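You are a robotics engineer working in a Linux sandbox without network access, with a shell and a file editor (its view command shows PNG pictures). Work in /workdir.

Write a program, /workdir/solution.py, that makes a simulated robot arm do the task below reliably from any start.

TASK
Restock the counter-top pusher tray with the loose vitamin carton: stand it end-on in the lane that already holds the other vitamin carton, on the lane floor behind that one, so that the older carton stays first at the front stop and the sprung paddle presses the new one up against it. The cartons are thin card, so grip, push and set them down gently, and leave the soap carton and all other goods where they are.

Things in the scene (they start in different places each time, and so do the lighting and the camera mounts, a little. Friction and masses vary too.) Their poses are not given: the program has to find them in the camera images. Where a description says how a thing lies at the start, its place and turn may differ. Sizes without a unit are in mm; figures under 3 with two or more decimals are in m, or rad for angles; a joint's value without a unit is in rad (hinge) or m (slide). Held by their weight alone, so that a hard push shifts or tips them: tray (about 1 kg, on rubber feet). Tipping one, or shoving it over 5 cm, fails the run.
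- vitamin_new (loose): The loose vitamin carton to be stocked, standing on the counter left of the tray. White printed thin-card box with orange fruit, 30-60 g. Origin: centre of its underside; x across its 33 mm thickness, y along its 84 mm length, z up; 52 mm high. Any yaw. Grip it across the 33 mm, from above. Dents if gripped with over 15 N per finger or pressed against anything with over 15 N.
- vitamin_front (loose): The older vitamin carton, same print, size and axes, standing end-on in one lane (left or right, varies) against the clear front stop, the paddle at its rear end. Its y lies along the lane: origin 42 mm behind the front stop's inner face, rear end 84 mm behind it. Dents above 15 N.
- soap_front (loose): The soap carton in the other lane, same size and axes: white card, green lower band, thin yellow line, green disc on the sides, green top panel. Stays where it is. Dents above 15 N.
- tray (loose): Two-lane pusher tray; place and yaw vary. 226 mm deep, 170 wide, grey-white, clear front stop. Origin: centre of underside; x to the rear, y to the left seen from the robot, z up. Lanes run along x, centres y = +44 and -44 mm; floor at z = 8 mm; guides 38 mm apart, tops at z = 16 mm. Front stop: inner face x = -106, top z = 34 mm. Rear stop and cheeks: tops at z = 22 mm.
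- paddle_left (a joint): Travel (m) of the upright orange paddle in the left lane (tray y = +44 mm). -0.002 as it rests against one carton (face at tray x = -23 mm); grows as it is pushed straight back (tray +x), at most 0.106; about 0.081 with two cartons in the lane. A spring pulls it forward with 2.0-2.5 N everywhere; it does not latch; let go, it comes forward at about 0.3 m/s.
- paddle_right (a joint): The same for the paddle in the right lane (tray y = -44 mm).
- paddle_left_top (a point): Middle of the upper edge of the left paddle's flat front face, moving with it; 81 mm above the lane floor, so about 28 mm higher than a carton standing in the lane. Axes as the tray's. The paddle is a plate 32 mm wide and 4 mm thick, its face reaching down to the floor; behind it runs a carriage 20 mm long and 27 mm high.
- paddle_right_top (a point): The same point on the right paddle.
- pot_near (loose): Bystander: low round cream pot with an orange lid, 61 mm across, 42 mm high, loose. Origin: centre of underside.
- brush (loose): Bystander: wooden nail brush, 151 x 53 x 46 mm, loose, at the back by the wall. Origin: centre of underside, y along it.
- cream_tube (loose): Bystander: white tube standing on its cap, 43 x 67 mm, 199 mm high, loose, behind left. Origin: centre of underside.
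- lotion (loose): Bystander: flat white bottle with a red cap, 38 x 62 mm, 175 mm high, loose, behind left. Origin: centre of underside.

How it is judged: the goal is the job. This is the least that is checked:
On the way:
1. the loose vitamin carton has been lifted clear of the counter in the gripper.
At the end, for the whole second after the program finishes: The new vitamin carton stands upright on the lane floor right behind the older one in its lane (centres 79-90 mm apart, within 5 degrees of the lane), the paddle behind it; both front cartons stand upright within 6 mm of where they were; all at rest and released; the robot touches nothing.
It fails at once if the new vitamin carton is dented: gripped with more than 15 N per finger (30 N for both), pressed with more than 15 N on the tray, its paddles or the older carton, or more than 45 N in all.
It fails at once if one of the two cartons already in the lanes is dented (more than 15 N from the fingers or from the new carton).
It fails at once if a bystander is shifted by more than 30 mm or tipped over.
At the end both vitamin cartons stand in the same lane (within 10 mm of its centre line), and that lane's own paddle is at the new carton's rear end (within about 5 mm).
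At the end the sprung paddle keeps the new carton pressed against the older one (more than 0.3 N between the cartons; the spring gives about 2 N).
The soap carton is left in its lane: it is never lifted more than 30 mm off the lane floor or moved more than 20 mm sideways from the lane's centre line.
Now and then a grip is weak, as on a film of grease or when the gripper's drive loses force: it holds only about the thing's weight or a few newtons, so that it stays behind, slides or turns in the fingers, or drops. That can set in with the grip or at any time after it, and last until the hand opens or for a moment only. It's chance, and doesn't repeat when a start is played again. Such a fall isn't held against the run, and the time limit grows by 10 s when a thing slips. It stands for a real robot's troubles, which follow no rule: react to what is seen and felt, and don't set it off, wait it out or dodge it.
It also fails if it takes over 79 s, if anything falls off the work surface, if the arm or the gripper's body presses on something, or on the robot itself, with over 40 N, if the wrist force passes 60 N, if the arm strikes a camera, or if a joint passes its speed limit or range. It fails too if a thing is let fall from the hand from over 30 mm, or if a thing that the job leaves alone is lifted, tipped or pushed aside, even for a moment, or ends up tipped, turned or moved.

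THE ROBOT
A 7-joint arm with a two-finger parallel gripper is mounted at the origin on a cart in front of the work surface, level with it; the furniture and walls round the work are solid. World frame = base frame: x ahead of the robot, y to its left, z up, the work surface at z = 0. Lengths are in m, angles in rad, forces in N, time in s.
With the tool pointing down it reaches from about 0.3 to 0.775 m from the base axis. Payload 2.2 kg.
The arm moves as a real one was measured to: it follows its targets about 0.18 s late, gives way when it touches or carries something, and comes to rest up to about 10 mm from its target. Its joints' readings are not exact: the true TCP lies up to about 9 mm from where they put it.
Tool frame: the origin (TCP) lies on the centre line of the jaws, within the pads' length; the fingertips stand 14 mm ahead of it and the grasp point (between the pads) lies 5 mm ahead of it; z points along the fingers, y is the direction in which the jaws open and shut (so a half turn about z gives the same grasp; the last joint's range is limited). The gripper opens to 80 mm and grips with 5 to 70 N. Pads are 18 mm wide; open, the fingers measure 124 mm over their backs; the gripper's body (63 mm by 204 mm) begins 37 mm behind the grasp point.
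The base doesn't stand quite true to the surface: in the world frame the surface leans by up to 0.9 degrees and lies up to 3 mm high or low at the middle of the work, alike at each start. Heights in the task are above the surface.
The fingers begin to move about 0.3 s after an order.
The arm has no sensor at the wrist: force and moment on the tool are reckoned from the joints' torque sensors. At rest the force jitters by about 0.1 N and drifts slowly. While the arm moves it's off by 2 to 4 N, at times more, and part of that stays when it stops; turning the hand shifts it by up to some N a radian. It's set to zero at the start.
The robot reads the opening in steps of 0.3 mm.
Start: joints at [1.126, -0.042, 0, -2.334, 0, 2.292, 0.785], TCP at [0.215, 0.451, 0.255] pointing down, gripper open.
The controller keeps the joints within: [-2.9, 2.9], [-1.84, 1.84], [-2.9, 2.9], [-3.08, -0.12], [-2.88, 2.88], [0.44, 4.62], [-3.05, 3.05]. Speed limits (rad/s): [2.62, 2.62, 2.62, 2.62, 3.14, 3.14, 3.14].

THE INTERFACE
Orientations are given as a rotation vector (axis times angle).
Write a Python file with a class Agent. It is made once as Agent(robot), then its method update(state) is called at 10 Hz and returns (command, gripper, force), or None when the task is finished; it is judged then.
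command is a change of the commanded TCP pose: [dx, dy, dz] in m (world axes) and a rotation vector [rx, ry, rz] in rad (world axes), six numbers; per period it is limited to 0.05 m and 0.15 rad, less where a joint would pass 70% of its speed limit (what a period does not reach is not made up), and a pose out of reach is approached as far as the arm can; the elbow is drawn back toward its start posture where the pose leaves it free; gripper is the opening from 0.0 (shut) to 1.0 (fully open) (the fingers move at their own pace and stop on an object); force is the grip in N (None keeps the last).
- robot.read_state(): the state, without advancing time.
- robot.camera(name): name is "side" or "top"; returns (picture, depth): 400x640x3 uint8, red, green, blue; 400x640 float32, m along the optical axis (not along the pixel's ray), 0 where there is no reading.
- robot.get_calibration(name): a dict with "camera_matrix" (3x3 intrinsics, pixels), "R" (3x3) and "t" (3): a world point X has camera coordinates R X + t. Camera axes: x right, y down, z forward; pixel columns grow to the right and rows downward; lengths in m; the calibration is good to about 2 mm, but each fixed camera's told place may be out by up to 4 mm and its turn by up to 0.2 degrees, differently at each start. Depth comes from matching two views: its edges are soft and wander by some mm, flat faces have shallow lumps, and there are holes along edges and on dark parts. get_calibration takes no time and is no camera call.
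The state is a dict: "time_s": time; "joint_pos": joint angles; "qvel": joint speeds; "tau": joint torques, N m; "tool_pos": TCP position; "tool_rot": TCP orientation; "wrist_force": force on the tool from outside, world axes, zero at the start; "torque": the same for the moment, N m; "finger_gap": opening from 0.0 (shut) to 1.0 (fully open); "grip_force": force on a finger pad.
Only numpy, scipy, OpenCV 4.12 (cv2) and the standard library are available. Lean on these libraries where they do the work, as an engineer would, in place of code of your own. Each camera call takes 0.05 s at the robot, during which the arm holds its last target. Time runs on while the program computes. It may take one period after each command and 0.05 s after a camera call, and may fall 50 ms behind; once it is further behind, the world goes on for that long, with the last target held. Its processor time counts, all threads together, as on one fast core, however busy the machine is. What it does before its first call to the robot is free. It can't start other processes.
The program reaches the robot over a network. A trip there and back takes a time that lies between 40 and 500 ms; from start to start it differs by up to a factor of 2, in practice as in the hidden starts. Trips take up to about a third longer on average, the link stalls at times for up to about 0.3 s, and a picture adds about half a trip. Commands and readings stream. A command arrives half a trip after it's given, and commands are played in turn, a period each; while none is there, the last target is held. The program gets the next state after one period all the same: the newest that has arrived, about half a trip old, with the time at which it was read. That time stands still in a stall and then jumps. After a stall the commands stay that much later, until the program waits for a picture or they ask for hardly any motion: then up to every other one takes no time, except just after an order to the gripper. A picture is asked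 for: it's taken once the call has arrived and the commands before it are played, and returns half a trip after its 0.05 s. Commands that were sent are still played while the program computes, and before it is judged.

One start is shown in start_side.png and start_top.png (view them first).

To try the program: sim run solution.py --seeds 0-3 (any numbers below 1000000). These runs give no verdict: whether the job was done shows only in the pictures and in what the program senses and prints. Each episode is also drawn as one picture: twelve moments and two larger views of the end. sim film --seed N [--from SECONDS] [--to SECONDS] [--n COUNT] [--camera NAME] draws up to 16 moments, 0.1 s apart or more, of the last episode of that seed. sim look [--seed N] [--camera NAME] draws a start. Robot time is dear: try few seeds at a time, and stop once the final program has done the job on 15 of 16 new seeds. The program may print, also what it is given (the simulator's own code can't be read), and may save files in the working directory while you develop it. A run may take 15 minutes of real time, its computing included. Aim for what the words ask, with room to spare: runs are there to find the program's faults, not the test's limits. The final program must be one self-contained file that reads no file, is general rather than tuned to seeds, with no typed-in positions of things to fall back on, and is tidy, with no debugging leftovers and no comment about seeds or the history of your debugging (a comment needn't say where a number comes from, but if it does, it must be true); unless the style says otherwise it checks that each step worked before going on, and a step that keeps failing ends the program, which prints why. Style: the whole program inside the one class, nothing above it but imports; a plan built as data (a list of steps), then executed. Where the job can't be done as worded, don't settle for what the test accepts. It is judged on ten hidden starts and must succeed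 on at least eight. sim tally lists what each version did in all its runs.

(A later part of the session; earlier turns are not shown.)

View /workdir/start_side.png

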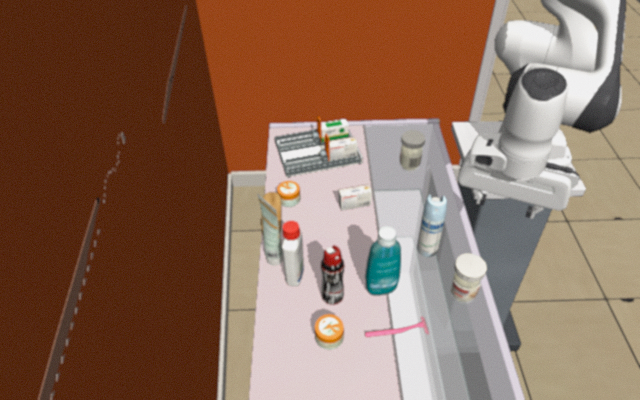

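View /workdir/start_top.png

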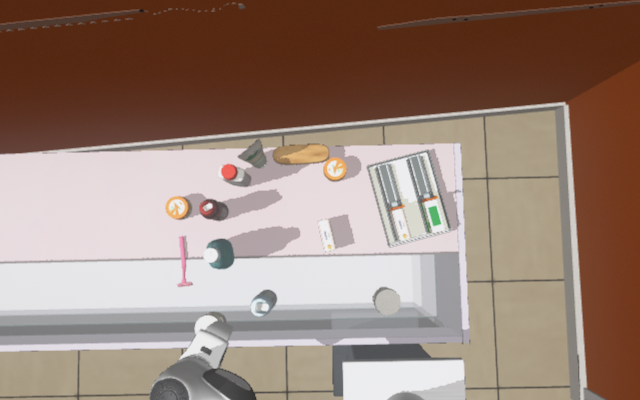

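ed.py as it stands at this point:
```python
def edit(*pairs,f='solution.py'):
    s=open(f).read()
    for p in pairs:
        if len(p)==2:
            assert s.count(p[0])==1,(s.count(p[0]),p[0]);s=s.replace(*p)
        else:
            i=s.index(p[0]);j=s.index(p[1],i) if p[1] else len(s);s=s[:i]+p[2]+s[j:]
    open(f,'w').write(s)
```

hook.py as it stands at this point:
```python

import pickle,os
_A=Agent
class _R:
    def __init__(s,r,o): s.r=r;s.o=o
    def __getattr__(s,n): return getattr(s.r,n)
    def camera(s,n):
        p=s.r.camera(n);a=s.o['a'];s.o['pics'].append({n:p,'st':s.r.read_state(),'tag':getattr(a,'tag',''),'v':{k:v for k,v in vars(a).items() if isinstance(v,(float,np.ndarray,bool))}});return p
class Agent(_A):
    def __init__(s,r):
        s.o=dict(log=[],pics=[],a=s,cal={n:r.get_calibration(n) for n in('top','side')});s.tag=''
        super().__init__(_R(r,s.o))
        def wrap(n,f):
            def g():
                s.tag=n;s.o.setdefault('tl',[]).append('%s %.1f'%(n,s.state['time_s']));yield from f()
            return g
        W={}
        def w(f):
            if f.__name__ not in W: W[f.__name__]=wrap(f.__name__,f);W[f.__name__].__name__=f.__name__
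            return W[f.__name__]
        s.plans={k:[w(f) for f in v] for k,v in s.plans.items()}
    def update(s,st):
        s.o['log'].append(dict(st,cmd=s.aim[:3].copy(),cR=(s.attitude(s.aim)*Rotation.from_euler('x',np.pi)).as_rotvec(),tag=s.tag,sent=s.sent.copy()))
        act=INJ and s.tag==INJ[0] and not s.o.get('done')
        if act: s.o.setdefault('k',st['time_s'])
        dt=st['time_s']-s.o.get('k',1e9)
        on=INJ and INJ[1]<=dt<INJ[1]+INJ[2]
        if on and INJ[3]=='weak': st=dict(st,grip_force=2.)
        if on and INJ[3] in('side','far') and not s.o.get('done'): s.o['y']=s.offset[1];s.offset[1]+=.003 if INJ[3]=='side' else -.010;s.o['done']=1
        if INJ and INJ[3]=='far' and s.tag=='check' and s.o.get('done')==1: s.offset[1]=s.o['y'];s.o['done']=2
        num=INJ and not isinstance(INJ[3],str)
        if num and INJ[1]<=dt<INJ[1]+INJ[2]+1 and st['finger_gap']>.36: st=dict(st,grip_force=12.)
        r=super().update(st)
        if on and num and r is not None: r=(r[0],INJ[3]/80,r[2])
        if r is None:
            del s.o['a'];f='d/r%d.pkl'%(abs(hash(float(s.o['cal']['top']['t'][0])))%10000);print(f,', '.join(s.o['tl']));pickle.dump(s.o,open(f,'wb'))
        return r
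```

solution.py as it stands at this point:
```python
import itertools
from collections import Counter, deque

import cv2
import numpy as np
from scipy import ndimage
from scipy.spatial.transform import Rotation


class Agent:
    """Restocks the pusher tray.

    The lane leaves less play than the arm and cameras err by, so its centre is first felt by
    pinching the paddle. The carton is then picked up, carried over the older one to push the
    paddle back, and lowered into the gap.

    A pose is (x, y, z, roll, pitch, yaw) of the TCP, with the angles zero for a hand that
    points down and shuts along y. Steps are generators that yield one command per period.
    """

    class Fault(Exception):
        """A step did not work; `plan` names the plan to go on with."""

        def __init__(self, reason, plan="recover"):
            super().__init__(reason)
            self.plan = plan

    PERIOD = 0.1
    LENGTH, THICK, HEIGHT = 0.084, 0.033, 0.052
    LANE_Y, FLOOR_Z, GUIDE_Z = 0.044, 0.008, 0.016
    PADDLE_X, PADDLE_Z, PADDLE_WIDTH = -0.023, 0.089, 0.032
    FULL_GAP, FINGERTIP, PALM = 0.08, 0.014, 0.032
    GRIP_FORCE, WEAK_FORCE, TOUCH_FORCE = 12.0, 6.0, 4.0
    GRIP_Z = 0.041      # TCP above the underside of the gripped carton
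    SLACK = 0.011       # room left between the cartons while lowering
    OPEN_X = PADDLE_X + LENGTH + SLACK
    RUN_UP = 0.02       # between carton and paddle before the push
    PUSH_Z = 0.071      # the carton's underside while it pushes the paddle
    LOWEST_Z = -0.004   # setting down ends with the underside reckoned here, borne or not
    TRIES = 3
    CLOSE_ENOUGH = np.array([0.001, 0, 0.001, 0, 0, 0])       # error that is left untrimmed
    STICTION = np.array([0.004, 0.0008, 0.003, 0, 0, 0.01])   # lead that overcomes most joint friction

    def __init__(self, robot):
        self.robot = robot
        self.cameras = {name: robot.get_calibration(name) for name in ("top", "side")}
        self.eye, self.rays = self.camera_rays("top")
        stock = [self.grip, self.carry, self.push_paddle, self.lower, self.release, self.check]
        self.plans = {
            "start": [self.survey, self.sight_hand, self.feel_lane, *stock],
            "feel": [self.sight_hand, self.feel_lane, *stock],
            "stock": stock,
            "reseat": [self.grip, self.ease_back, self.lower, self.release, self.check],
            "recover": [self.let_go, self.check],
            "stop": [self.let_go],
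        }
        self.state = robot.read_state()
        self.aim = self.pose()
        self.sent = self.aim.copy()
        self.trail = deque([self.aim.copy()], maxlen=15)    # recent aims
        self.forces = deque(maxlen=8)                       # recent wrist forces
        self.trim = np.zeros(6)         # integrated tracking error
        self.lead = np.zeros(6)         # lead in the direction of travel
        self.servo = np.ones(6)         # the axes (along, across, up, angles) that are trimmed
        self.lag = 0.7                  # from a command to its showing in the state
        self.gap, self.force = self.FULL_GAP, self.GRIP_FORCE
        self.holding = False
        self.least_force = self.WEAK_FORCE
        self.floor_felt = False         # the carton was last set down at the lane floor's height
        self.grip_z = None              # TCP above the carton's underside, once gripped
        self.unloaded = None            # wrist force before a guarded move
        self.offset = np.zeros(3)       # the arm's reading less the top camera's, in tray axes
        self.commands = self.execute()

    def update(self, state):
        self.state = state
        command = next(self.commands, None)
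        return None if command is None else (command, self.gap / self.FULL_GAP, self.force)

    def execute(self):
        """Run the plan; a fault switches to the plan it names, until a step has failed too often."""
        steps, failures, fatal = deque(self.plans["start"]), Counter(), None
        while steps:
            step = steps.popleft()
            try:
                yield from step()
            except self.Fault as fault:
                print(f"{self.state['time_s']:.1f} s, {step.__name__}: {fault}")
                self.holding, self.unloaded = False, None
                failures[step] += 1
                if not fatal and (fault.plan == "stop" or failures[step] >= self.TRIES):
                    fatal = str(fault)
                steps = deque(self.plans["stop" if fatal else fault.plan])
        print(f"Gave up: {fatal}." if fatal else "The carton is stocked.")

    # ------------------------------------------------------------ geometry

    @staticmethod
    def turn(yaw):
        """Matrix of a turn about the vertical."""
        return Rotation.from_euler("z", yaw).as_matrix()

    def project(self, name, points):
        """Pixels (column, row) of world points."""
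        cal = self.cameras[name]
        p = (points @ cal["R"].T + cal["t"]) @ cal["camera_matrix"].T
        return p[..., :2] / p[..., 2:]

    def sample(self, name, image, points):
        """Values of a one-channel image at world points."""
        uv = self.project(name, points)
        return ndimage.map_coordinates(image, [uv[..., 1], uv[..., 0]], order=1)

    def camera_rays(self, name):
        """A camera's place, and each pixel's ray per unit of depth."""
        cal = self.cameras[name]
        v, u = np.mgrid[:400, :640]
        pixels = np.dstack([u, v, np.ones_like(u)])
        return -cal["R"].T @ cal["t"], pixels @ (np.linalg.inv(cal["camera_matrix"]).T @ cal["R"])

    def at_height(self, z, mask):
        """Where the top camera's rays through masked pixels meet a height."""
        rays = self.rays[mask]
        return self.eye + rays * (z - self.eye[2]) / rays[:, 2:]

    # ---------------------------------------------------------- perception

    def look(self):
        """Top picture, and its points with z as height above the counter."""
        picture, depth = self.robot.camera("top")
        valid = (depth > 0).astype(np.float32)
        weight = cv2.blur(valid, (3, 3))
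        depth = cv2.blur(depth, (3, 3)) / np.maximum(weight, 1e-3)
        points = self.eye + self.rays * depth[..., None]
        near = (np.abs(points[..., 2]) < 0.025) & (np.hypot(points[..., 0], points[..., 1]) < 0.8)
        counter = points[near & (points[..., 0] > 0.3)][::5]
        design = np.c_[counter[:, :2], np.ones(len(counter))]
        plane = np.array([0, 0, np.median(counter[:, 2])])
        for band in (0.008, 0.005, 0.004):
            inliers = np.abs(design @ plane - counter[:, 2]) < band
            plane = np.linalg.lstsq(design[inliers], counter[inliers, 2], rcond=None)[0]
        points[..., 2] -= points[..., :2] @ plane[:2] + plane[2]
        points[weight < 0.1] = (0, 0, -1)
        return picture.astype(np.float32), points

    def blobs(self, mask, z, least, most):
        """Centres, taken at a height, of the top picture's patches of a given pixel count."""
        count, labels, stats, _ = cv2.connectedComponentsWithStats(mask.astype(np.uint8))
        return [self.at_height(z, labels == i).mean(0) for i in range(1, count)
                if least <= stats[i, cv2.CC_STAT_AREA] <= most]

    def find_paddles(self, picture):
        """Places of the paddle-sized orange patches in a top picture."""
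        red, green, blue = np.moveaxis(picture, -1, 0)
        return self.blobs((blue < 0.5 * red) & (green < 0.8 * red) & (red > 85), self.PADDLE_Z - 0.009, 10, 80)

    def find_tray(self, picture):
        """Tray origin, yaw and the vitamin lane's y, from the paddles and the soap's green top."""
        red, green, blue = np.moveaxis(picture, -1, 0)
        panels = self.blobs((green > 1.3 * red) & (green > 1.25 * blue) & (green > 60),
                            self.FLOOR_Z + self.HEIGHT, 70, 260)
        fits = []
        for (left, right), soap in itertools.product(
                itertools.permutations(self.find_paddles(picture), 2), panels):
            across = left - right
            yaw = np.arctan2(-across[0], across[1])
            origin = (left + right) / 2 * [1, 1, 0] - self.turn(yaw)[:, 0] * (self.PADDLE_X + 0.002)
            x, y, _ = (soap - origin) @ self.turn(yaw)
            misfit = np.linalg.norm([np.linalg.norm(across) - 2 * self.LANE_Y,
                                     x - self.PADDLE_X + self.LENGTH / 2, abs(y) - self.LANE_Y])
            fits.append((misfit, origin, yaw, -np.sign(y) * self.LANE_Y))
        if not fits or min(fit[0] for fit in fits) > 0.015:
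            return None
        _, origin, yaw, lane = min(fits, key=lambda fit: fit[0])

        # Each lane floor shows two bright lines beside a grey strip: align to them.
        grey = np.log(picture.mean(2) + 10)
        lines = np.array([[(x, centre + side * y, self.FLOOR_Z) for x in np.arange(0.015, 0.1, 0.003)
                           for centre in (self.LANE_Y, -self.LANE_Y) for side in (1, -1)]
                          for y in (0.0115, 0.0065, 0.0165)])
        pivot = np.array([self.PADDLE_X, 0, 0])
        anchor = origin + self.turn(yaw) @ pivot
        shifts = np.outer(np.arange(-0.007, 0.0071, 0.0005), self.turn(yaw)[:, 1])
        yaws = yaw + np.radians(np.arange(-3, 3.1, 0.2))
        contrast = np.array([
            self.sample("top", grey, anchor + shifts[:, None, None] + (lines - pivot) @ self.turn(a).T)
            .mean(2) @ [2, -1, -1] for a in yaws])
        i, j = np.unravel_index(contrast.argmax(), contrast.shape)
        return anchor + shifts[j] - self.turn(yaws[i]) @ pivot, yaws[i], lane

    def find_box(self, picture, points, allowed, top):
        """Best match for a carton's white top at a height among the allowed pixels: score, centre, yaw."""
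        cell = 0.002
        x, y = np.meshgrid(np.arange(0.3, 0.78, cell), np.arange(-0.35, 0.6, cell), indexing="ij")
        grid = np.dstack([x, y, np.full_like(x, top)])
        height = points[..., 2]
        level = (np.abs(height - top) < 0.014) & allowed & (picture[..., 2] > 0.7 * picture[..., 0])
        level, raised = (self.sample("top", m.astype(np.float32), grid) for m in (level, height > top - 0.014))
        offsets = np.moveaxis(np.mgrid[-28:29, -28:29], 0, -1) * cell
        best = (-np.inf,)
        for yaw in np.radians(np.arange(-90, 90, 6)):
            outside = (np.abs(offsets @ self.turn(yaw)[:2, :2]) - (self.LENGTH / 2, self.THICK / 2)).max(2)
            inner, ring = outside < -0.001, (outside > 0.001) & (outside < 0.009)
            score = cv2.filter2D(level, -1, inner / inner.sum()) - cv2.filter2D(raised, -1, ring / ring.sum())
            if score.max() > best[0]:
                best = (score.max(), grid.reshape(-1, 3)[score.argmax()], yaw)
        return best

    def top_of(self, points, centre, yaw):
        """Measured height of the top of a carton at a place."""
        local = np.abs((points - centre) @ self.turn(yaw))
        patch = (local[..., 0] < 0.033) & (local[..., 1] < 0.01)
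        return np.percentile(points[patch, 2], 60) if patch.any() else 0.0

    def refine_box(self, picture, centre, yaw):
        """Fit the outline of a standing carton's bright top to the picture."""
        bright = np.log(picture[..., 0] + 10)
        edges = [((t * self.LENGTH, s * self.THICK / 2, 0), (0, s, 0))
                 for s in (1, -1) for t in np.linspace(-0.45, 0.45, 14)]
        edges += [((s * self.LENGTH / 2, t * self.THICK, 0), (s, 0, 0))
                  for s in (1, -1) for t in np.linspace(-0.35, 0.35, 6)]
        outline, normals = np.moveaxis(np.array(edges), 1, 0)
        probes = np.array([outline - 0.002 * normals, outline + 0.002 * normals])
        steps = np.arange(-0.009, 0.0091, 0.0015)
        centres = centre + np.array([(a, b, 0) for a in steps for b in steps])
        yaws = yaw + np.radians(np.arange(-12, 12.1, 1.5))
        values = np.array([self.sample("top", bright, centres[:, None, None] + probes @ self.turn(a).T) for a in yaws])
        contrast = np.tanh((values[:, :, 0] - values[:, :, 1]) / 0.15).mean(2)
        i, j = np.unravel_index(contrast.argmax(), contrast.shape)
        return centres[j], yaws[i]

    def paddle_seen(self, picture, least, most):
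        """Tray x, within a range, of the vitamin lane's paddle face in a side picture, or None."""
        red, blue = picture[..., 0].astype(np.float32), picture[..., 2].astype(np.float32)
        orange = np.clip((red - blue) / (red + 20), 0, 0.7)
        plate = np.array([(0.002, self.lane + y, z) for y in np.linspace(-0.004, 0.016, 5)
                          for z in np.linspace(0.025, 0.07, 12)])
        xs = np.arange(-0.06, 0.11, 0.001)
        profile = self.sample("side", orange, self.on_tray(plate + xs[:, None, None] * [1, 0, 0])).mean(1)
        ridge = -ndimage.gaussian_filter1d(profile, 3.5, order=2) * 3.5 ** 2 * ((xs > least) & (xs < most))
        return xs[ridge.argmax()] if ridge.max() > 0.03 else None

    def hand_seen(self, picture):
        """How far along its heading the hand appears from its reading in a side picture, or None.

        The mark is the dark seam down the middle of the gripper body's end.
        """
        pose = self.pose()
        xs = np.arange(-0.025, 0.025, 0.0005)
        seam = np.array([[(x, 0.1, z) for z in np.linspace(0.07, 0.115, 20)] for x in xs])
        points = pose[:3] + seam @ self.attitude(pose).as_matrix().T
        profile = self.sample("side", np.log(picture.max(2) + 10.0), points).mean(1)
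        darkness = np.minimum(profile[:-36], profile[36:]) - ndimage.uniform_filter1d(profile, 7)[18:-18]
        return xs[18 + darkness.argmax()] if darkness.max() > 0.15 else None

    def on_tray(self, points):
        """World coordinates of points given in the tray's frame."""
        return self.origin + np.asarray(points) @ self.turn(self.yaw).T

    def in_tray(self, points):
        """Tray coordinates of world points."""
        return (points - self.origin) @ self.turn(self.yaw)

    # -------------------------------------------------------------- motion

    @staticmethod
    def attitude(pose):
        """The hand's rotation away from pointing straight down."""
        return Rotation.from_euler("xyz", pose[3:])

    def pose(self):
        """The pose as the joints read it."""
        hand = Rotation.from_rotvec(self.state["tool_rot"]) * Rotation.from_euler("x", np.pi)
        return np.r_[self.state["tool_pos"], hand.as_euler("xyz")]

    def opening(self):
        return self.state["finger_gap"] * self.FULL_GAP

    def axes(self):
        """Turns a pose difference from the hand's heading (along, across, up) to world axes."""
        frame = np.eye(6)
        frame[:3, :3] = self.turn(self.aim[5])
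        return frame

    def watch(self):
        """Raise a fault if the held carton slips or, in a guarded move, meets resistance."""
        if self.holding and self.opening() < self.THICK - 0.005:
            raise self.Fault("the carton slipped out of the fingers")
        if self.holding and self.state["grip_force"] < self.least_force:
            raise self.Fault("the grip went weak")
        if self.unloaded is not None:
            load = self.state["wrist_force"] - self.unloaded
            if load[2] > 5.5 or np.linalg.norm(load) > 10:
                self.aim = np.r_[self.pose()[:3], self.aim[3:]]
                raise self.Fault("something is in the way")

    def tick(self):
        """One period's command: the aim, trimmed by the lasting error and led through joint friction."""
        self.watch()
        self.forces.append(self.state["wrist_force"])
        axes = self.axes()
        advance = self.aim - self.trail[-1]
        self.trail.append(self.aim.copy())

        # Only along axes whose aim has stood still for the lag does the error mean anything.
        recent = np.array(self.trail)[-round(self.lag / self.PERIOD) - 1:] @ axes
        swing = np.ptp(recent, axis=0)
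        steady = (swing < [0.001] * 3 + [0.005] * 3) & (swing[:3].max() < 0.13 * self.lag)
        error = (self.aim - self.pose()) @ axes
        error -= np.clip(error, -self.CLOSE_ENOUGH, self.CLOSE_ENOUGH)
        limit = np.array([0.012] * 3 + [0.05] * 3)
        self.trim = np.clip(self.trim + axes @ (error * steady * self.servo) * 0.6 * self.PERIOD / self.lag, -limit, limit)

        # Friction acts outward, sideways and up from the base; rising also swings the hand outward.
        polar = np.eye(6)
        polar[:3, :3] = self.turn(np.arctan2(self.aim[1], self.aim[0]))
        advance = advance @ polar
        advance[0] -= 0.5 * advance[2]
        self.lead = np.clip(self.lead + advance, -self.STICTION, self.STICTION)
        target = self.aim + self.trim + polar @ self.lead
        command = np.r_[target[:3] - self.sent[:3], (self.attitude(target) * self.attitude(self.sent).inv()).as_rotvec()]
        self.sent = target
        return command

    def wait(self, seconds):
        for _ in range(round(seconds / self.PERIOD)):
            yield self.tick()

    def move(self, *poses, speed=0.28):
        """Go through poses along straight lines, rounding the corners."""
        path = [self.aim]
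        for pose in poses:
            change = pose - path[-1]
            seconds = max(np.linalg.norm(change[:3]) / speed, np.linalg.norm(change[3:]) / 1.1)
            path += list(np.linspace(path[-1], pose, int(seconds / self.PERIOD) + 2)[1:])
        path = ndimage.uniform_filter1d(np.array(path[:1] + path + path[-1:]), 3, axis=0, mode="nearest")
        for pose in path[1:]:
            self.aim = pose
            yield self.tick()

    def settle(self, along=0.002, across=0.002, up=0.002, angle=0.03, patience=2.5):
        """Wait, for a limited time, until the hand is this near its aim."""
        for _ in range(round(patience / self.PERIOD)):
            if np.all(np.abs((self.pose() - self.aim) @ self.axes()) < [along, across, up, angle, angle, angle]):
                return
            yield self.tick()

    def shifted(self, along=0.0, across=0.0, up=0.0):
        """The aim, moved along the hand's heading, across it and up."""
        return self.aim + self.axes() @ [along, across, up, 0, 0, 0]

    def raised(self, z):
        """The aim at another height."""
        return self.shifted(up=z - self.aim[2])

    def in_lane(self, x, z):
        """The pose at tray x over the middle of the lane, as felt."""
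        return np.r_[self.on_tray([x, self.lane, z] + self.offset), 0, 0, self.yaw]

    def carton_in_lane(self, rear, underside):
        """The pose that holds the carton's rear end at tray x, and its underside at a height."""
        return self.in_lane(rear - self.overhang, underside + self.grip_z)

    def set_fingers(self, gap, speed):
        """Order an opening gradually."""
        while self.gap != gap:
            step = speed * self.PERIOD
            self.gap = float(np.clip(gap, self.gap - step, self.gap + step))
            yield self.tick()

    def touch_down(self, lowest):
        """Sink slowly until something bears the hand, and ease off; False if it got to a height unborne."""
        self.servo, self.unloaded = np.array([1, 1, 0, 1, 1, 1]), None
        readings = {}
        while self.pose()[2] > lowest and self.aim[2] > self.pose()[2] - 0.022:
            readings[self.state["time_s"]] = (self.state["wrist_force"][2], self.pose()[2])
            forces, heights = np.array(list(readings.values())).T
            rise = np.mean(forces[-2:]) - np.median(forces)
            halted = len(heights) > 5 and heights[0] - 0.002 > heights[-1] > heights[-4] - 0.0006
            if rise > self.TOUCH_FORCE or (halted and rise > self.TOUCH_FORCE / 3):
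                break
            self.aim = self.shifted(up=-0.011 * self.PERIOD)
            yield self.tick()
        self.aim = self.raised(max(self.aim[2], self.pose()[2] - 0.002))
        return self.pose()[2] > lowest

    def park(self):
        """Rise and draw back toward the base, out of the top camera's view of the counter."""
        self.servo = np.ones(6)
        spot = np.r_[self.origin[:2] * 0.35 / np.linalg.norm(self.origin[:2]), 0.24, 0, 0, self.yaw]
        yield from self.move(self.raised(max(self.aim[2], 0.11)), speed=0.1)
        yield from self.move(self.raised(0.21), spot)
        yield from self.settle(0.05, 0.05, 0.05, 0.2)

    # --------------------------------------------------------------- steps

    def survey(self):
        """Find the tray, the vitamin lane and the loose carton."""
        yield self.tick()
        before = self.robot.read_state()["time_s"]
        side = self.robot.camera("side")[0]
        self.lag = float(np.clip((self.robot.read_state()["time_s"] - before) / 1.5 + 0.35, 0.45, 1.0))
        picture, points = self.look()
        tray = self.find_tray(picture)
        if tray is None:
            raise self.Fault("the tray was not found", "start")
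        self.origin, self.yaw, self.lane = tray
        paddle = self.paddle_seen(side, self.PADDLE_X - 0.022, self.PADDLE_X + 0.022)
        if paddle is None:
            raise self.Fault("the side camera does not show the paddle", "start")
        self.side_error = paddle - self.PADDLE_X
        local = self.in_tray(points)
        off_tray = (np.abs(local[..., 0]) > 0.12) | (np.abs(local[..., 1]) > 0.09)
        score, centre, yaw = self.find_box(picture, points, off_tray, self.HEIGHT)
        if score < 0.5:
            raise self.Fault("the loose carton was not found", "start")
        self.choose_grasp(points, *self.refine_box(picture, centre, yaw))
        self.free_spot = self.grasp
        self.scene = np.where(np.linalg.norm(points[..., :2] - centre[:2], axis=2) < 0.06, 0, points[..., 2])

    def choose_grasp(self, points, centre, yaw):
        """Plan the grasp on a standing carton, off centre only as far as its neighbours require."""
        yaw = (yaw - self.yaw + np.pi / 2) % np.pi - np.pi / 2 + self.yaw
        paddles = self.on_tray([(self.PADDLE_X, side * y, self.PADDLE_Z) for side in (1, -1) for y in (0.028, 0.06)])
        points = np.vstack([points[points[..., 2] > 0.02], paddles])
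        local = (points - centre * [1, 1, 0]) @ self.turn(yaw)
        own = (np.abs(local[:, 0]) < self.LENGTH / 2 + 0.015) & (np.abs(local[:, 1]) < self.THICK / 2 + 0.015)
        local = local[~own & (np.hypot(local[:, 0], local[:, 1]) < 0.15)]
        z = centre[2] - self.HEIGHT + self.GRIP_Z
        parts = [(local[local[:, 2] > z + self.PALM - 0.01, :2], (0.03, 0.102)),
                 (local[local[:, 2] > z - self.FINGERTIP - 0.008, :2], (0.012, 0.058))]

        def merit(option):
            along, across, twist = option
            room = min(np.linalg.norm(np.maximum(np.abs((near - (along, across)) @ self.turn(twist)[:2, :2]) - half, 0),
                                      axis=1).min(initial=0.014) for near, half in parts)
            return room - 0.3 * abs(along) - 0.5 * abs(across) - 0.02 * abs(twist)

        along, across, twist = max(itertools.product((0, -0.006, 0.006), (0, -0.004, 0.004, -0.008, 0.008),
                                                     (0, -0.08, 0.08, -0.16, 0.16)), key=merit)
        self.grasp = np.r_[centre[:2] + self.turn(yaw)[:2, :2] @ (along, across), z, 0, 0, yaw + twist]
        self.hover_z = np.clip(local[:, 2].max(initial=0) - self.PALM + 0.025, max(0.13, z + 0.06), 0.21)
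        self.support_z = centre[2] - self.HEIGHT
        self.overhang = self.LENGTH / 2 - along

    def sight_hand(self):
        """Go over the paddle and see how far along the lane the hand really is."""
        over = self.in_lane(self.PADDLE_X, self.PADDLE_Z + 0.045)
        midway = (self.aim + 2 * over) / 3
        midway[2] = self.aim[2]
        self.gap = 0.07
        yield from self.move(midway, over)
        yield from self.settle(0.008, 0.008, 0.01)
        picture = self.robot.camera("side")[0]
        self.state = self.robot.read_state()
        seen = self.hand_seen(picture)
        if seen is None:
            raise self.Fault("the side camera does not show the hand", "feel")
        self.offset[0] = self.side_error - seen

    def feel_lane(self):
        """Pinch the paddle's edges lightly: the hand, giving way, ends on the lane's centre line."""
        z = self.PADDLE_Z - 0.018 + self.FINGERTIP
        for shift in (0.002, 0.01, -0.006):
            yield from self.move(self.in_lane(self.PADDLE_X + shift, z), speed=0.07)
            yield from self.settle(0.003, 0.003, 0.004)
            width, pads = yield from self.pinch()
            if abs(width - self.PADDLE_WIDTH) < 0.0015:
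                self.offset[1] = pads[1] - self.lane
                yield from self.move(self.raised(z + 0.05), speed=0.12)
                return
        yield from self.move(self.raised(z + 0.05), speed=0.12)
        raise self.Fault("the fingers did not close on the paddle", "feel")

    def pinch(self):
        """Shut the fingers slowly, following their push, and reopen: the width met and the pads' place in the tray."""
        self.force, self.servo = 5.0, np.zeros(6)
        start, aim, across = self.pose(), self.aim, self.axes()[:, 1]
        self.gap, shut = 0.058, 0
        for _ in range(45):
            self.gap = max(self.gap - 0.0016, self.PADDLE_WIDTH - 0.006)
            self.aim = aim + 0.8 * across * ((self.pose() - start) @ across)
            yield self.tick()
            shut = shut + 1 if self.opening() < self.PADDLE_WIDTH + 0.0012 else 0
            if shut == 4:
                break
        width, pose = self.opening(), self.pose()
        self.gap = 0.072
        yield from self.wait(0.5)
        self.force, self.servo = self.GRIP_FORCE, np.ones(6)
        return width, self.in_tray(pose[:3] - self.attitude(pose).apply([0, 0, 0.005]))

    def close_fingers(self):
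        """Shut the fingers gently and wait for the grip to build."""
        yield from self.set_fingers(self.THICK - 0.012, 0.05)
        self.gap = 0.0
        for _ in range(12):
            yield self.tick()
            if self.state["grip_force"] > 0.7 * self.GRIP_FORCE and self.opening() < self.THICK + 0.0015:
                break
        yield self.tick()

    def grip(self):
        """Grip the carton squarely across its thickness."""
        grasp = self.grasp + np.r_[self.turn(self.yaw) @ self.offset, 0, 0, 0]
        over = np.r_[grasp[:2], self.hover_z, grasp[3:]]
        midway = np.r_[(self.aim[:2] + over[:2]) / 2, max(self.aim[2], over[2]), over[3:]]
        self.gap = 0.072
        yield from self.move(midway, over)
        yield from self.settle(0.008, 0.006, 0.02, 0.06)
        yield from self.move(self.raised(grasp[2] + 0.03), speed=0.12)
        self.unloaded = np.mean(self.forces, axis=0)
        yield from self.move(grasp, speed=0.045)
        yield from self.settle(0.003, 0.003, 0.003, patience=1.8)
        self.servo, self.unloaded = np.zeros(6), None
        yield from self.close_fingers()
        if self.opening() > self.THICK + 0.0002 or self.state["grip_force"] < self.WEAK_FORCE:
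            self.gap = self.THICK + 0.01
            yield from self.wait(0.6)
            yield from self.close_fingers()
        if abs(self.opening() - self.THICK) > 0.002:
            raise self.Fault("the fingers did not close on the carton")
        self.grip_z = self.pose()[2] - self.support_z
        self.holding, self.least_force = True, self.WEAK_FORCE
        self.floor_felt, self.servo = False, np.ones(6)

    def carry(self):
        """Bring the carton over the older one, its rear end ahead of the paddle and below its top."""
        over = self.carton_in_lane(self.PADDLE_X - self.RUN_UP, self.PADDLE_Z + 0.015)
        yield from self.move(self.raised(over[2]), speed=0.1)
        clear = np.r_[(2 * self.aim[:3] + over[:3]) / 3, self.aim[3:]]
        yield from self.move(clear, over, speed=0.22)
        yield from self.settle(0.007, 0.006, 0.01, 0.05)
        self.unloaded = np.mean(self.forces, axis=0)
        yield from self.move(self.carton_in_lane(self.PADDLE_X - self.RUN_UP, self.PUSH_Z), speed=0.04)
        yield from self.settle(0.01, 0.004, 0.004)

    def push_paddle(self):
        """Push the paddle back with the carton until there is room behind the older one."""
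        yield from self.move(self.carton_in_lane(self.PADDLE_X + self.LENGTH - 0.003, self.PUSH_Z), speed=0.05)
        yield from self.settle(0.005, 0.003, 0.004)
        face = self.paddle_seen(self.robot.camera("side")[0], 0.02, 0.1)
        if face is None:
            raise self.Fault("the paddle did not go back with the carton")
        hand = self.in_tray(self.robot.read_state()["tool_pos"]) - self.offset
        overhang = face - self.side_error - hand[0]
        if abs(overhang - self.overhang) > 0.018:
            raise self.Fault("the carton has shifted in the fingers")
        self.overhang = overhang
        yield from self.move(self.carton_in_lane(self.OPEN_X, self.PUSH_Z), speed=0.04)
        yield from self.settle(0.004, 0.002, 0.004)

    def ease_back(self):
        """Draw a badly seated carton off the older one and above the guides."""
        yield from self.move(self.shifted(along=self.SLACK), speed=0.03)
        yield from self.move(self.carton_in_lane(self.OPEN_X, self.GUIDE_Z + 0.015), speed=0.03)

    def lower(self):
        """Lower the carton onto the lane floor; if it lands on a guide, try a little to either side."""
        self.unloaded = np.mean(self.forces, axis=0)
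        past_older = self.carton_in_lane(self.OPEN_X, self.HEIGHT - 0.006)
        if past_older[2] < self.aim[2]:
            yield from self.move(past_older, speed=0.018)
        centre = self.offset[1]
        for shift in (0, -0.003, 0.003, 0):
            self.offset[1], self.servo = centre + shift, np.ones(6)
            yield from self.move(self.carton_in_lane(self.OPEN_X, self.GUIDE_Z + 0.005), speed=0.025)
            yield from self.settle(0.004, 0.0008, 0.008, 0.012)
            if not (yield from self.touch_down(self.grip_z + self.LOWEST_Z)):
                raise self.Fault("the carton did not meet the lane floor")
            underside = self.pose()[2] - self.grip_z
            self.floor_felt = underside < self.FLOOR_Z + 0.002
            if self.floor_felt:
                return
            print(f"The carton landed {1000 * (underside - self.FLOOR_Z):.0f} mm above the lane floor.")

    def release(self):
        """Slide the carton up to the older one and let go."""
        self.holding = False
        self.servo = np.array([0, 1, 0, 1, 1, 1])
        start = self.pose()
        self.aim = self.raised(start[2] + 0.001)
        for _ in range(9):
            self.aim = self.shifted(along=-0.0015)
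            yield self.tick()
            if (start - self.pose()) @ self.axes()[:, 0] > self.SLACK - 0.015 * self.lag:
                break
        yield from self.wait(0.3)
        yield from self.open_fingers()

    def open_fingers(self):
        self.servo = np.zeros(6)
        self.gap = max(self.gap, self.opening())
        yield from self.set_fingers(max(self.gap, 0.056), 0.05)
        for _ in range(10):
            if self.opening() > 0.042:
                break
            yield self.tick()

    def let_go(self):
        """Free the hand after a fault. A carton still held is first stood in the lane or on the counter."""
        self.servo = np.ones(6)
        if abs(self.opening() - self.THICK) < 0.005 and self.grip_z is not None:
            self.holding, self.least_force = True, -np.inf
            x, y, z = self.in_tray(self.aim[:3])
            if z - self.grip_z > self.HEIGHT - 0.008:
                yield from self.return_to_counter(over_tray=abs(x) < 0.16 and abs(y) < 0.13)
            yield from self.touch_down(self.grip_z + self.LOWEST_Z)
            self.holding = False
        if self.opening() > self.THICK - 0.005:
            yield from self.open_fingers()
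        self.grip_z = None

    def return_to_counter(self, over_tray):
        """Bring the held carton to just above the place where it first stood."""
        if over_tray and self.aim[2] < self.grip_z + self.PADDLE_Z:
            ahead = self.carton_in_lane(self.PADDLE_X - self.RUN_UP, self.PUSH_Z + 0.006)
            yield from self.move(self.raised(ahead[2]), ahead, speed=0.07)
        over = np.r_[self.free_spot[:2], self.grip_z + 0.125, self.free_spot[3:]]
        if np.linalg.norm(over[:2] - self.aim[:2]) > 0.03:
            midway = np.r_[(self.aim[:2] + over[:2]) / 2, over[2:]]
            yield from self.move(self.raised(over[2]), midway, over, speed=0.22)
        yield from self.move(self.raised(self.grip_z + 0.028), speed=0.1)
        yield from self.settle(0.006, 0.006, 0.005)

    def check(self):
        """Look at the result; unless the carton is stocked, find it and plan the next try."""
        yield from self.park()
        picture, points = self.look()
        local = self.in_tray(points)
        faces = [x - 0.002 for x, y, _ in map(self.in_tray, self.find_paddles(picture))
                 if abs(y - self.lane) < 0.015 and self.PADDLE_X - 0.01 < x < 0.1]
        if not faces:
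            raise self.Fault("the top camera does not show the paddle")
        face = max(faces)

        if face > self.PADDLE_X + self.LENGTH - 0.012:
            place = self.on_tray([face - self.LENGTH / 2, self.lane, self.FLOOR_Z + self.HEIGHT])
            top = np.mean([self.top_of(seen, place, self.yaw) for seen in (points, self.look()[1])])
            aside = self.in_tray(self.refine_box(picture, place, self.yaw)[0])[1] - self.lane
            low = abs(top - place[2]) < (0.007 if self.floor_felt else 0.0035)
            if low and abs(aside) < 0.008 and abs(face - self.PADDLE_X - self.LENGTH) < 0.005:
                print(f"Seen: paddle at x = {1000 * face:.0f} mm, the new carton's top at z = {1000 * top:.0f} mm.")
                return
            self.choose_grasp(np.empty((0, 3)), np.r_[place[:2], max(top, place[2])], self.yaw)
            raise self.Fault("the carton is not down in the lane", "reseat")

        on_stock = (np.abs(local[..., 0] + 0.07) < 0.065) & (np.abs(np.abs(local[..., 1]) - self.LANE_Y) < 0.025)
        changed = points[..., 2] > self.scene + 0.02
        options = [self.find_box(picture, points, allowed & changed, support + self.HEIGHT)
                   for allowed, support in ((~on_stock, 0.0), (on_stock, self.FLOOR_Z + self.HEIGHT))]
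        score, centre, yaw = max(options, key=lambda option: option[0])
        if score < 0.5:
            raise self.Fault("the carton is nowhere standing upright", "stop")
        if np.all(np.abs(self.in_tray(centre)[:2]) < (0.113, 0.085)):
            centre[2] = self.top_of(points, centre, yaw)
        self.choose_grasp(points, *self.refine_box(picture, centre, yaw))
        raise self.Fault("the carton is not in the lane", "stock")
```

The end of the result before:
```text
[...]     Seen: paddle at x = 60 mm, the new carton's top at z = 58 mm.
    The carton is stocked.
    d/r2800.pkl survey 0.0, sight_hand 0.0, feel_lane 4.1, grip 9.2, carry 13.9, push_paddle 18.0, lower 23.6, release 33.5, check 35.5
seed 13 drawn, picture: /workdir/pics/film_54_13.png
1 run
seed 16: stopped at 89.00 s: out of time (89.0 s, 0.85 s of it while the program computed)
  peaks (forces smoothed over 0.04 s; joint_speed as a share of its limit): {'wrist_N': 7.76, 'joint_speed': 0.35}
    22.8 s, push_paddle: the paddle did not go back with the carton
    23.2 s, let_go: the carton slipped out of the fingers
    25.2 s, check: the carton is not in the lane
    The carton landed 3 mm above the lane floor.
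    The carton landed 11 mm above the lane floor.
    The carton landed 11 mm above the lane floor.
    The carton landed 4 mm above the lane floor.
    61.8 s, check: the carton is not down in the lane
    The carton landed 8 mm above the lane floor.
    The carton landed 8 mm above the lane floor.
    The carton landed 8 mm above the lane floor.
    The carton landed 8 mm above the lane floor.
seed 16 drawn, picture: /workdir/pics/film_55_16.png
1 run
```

```bash
cd /workdir; sim film --seed 16 --from 25 --to 62 --n 2 --camera top; ls -t pics | head -1
```

View /workdir/pics/film_55_16.png

```text
picture: /workdir/pics/part_1_16.png
part_1_16.png
```

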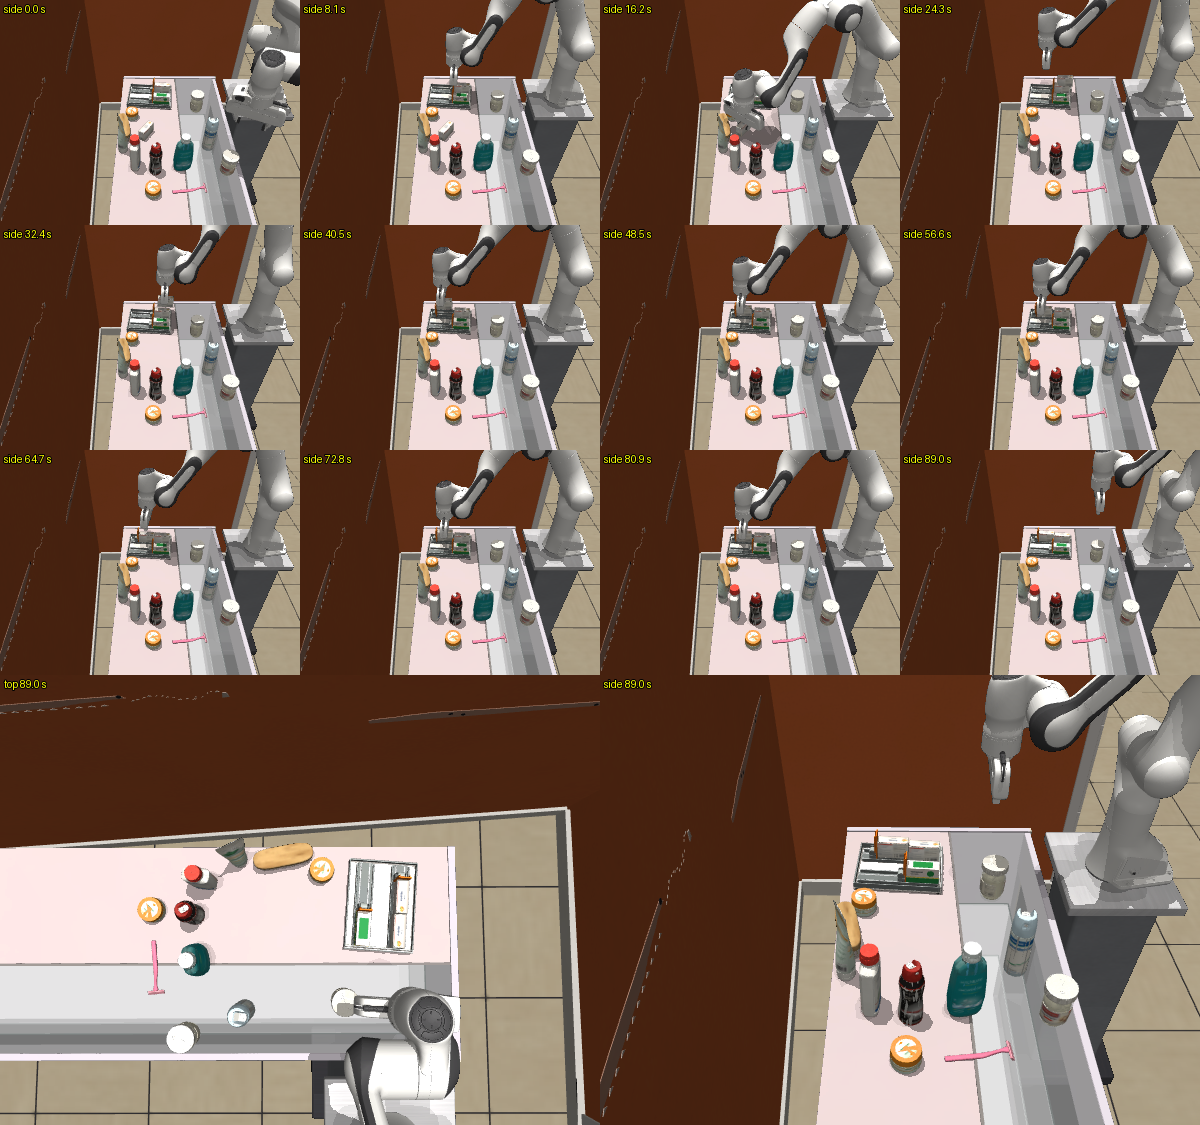

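```bash
cd /workdir; python3 - <<'E'
from ed import edit
edit(
("        self.grasp = np.r_[centre[:2] + self.turn","    def sight_hand",'''        self.set_grasp(centre, yaw, along, across, twist)
        self.hover_z = np.clip(local[:, 2].max(initial=0) - self.PALM + 0.025, self.hover_z, 0.21)

    def set_grasp(self, centre, yaw, along=0.0, across=0.0, twist=0.0):
        """Note the grasp on a carton whose top has this centre and yaw."""
        self.support_z = centre[2] - self.HEIGHT
        z = self.support_z + self.GRIP_Z
        self.grasp = np.r_[centre[:2] + self.turn(yaw)[:2, :2] @ (along, across), z, 0, 0, yaw + twist]
        self.hover_z = max(0.13, z + 0.06)
        self.overhang = self.LENGTH / 2 - along

'''),
("self.choose_grasp(np.empty((0, 3)), np.r_","self.set_grasp(np.r_"),
("            low = abs(top - place[2]) < (0.007 if self.floor_felt else 0.0035)\n            if low and","            down = -0.012 < top - place[2] < (0.007 if self.floor_felt else 0.0035)\n            if down and"),
("        if np.all(np.abs(self.in_tray(centre)[:2]) < (0.113, 0.085)):\n            centre[2] = self.top_of(points, centre, yaw)\n",
 "        if np.all(np.abs(self.in_tray(centre)[:2]) < (0.113, 0.085)):\n            centre[2] = max(centre[2], self.FLOOR_Z + self.HEIGHT)\n"),
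("        centre = self.offset[1]\n","        centre, floor_below = self.offset[1], self.FLOOR_Z + 0.002\n"),
("underside < self.FLOOR_Z + 0.002\n","underside < floor_below\n"),
('''above the lane floor.")
''','''above the lane floor.")
            floor_below = max(floor_below, underside - 0.005)
'''),
)
edit(("        if r is None:\n","        if st['time_s']>76 and 'a' in s.o: pickle.dump({k:v for k,v in s.o.items() if k!='a'},open('d/rlate.pkl','wb')) if not s.o.get('late') else 0;s.o['late']=1\n        if r is None:\n"),
("s.offset[1]+=.003 if INJ[3]=='side' else -.010","s.offset[1]+=.003 if INJ[3]=='side' else -.009"),f='hook.py')
E
sh g2 16 "('push_paddle',0.0,2.0,36)"; sh g2 17 "('push_paddle',3.0,0.3,'far')"
```

```text
seed 16: ran (51.33 s, 1.03 s of it while the program computed)
  peaks (forces smoothed over 0.04 s; joint_speed as a share of its limit): {'wrist_N': 5.89, 'joint_speed': 0.34}
    22.7 s, push_paddle: the paddle did not go back with the carton
    23.2 s, let_go: the carton slipped out of the fingers
    25.2 s, check: the carton is not in the lane
    Seen: paddle at x = 59 mm, the new carton's top at z = 59 mm.
    The carton is stocked.
    d/r8208.pkl survey 0.0, sight_hand 0.0, feel_lane 4.2, grip 9.4, carry 15.3, push_paddle 20.0, let_go 22.7, let_go 23.2, check 23.2, grip 25.2, carry 31.3, push_paddle 33.9, lower 39.4, release 44.4, check 46.4
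seed 16 drawn, picture: /workdir/pics/film_56_16.png
1 run
seed 17: ran (74.73 s, 0.47 s of it while the program computed)
  peaks (forces smoothed over 0.04 s; joint_speed as a share of its limit): {'wrist_N': 10.18, 'joint_speed': 0.35}
    The carton landed 3 mm above the lane floor.
    The carton landed 3 mm above the lane floor.
    The carton landed 3 mm above the lane floor.
    The carton landed 3 mm above the lane floor.
    46.1 s, check: the carton is not down in the lane
    55.6 s, grip: the fingers did not close on the carton
    60.5 s, check: the carton is not down in the lane
    69.5 s, grip: the fingers did not close on the carton
    72.7 s, check: the carton is not down in the lane
    Gave up: the carton is not down in the lane.
    d/r5936.pkl survey 0.0, sight_hand 0.0, feel_lane 4.0, grip 9.3, carry 16.6, push_paddle 21.3, lower 26.4, release 41.5, check 43.4, grip 46.1, let_go 55.6, check 57.8, grip 60.5, let_go 69.5, check 70.1, let_go 72.7
seed 17 drawn, picture: /workdir/pics/film_57_17.png
1 run
```

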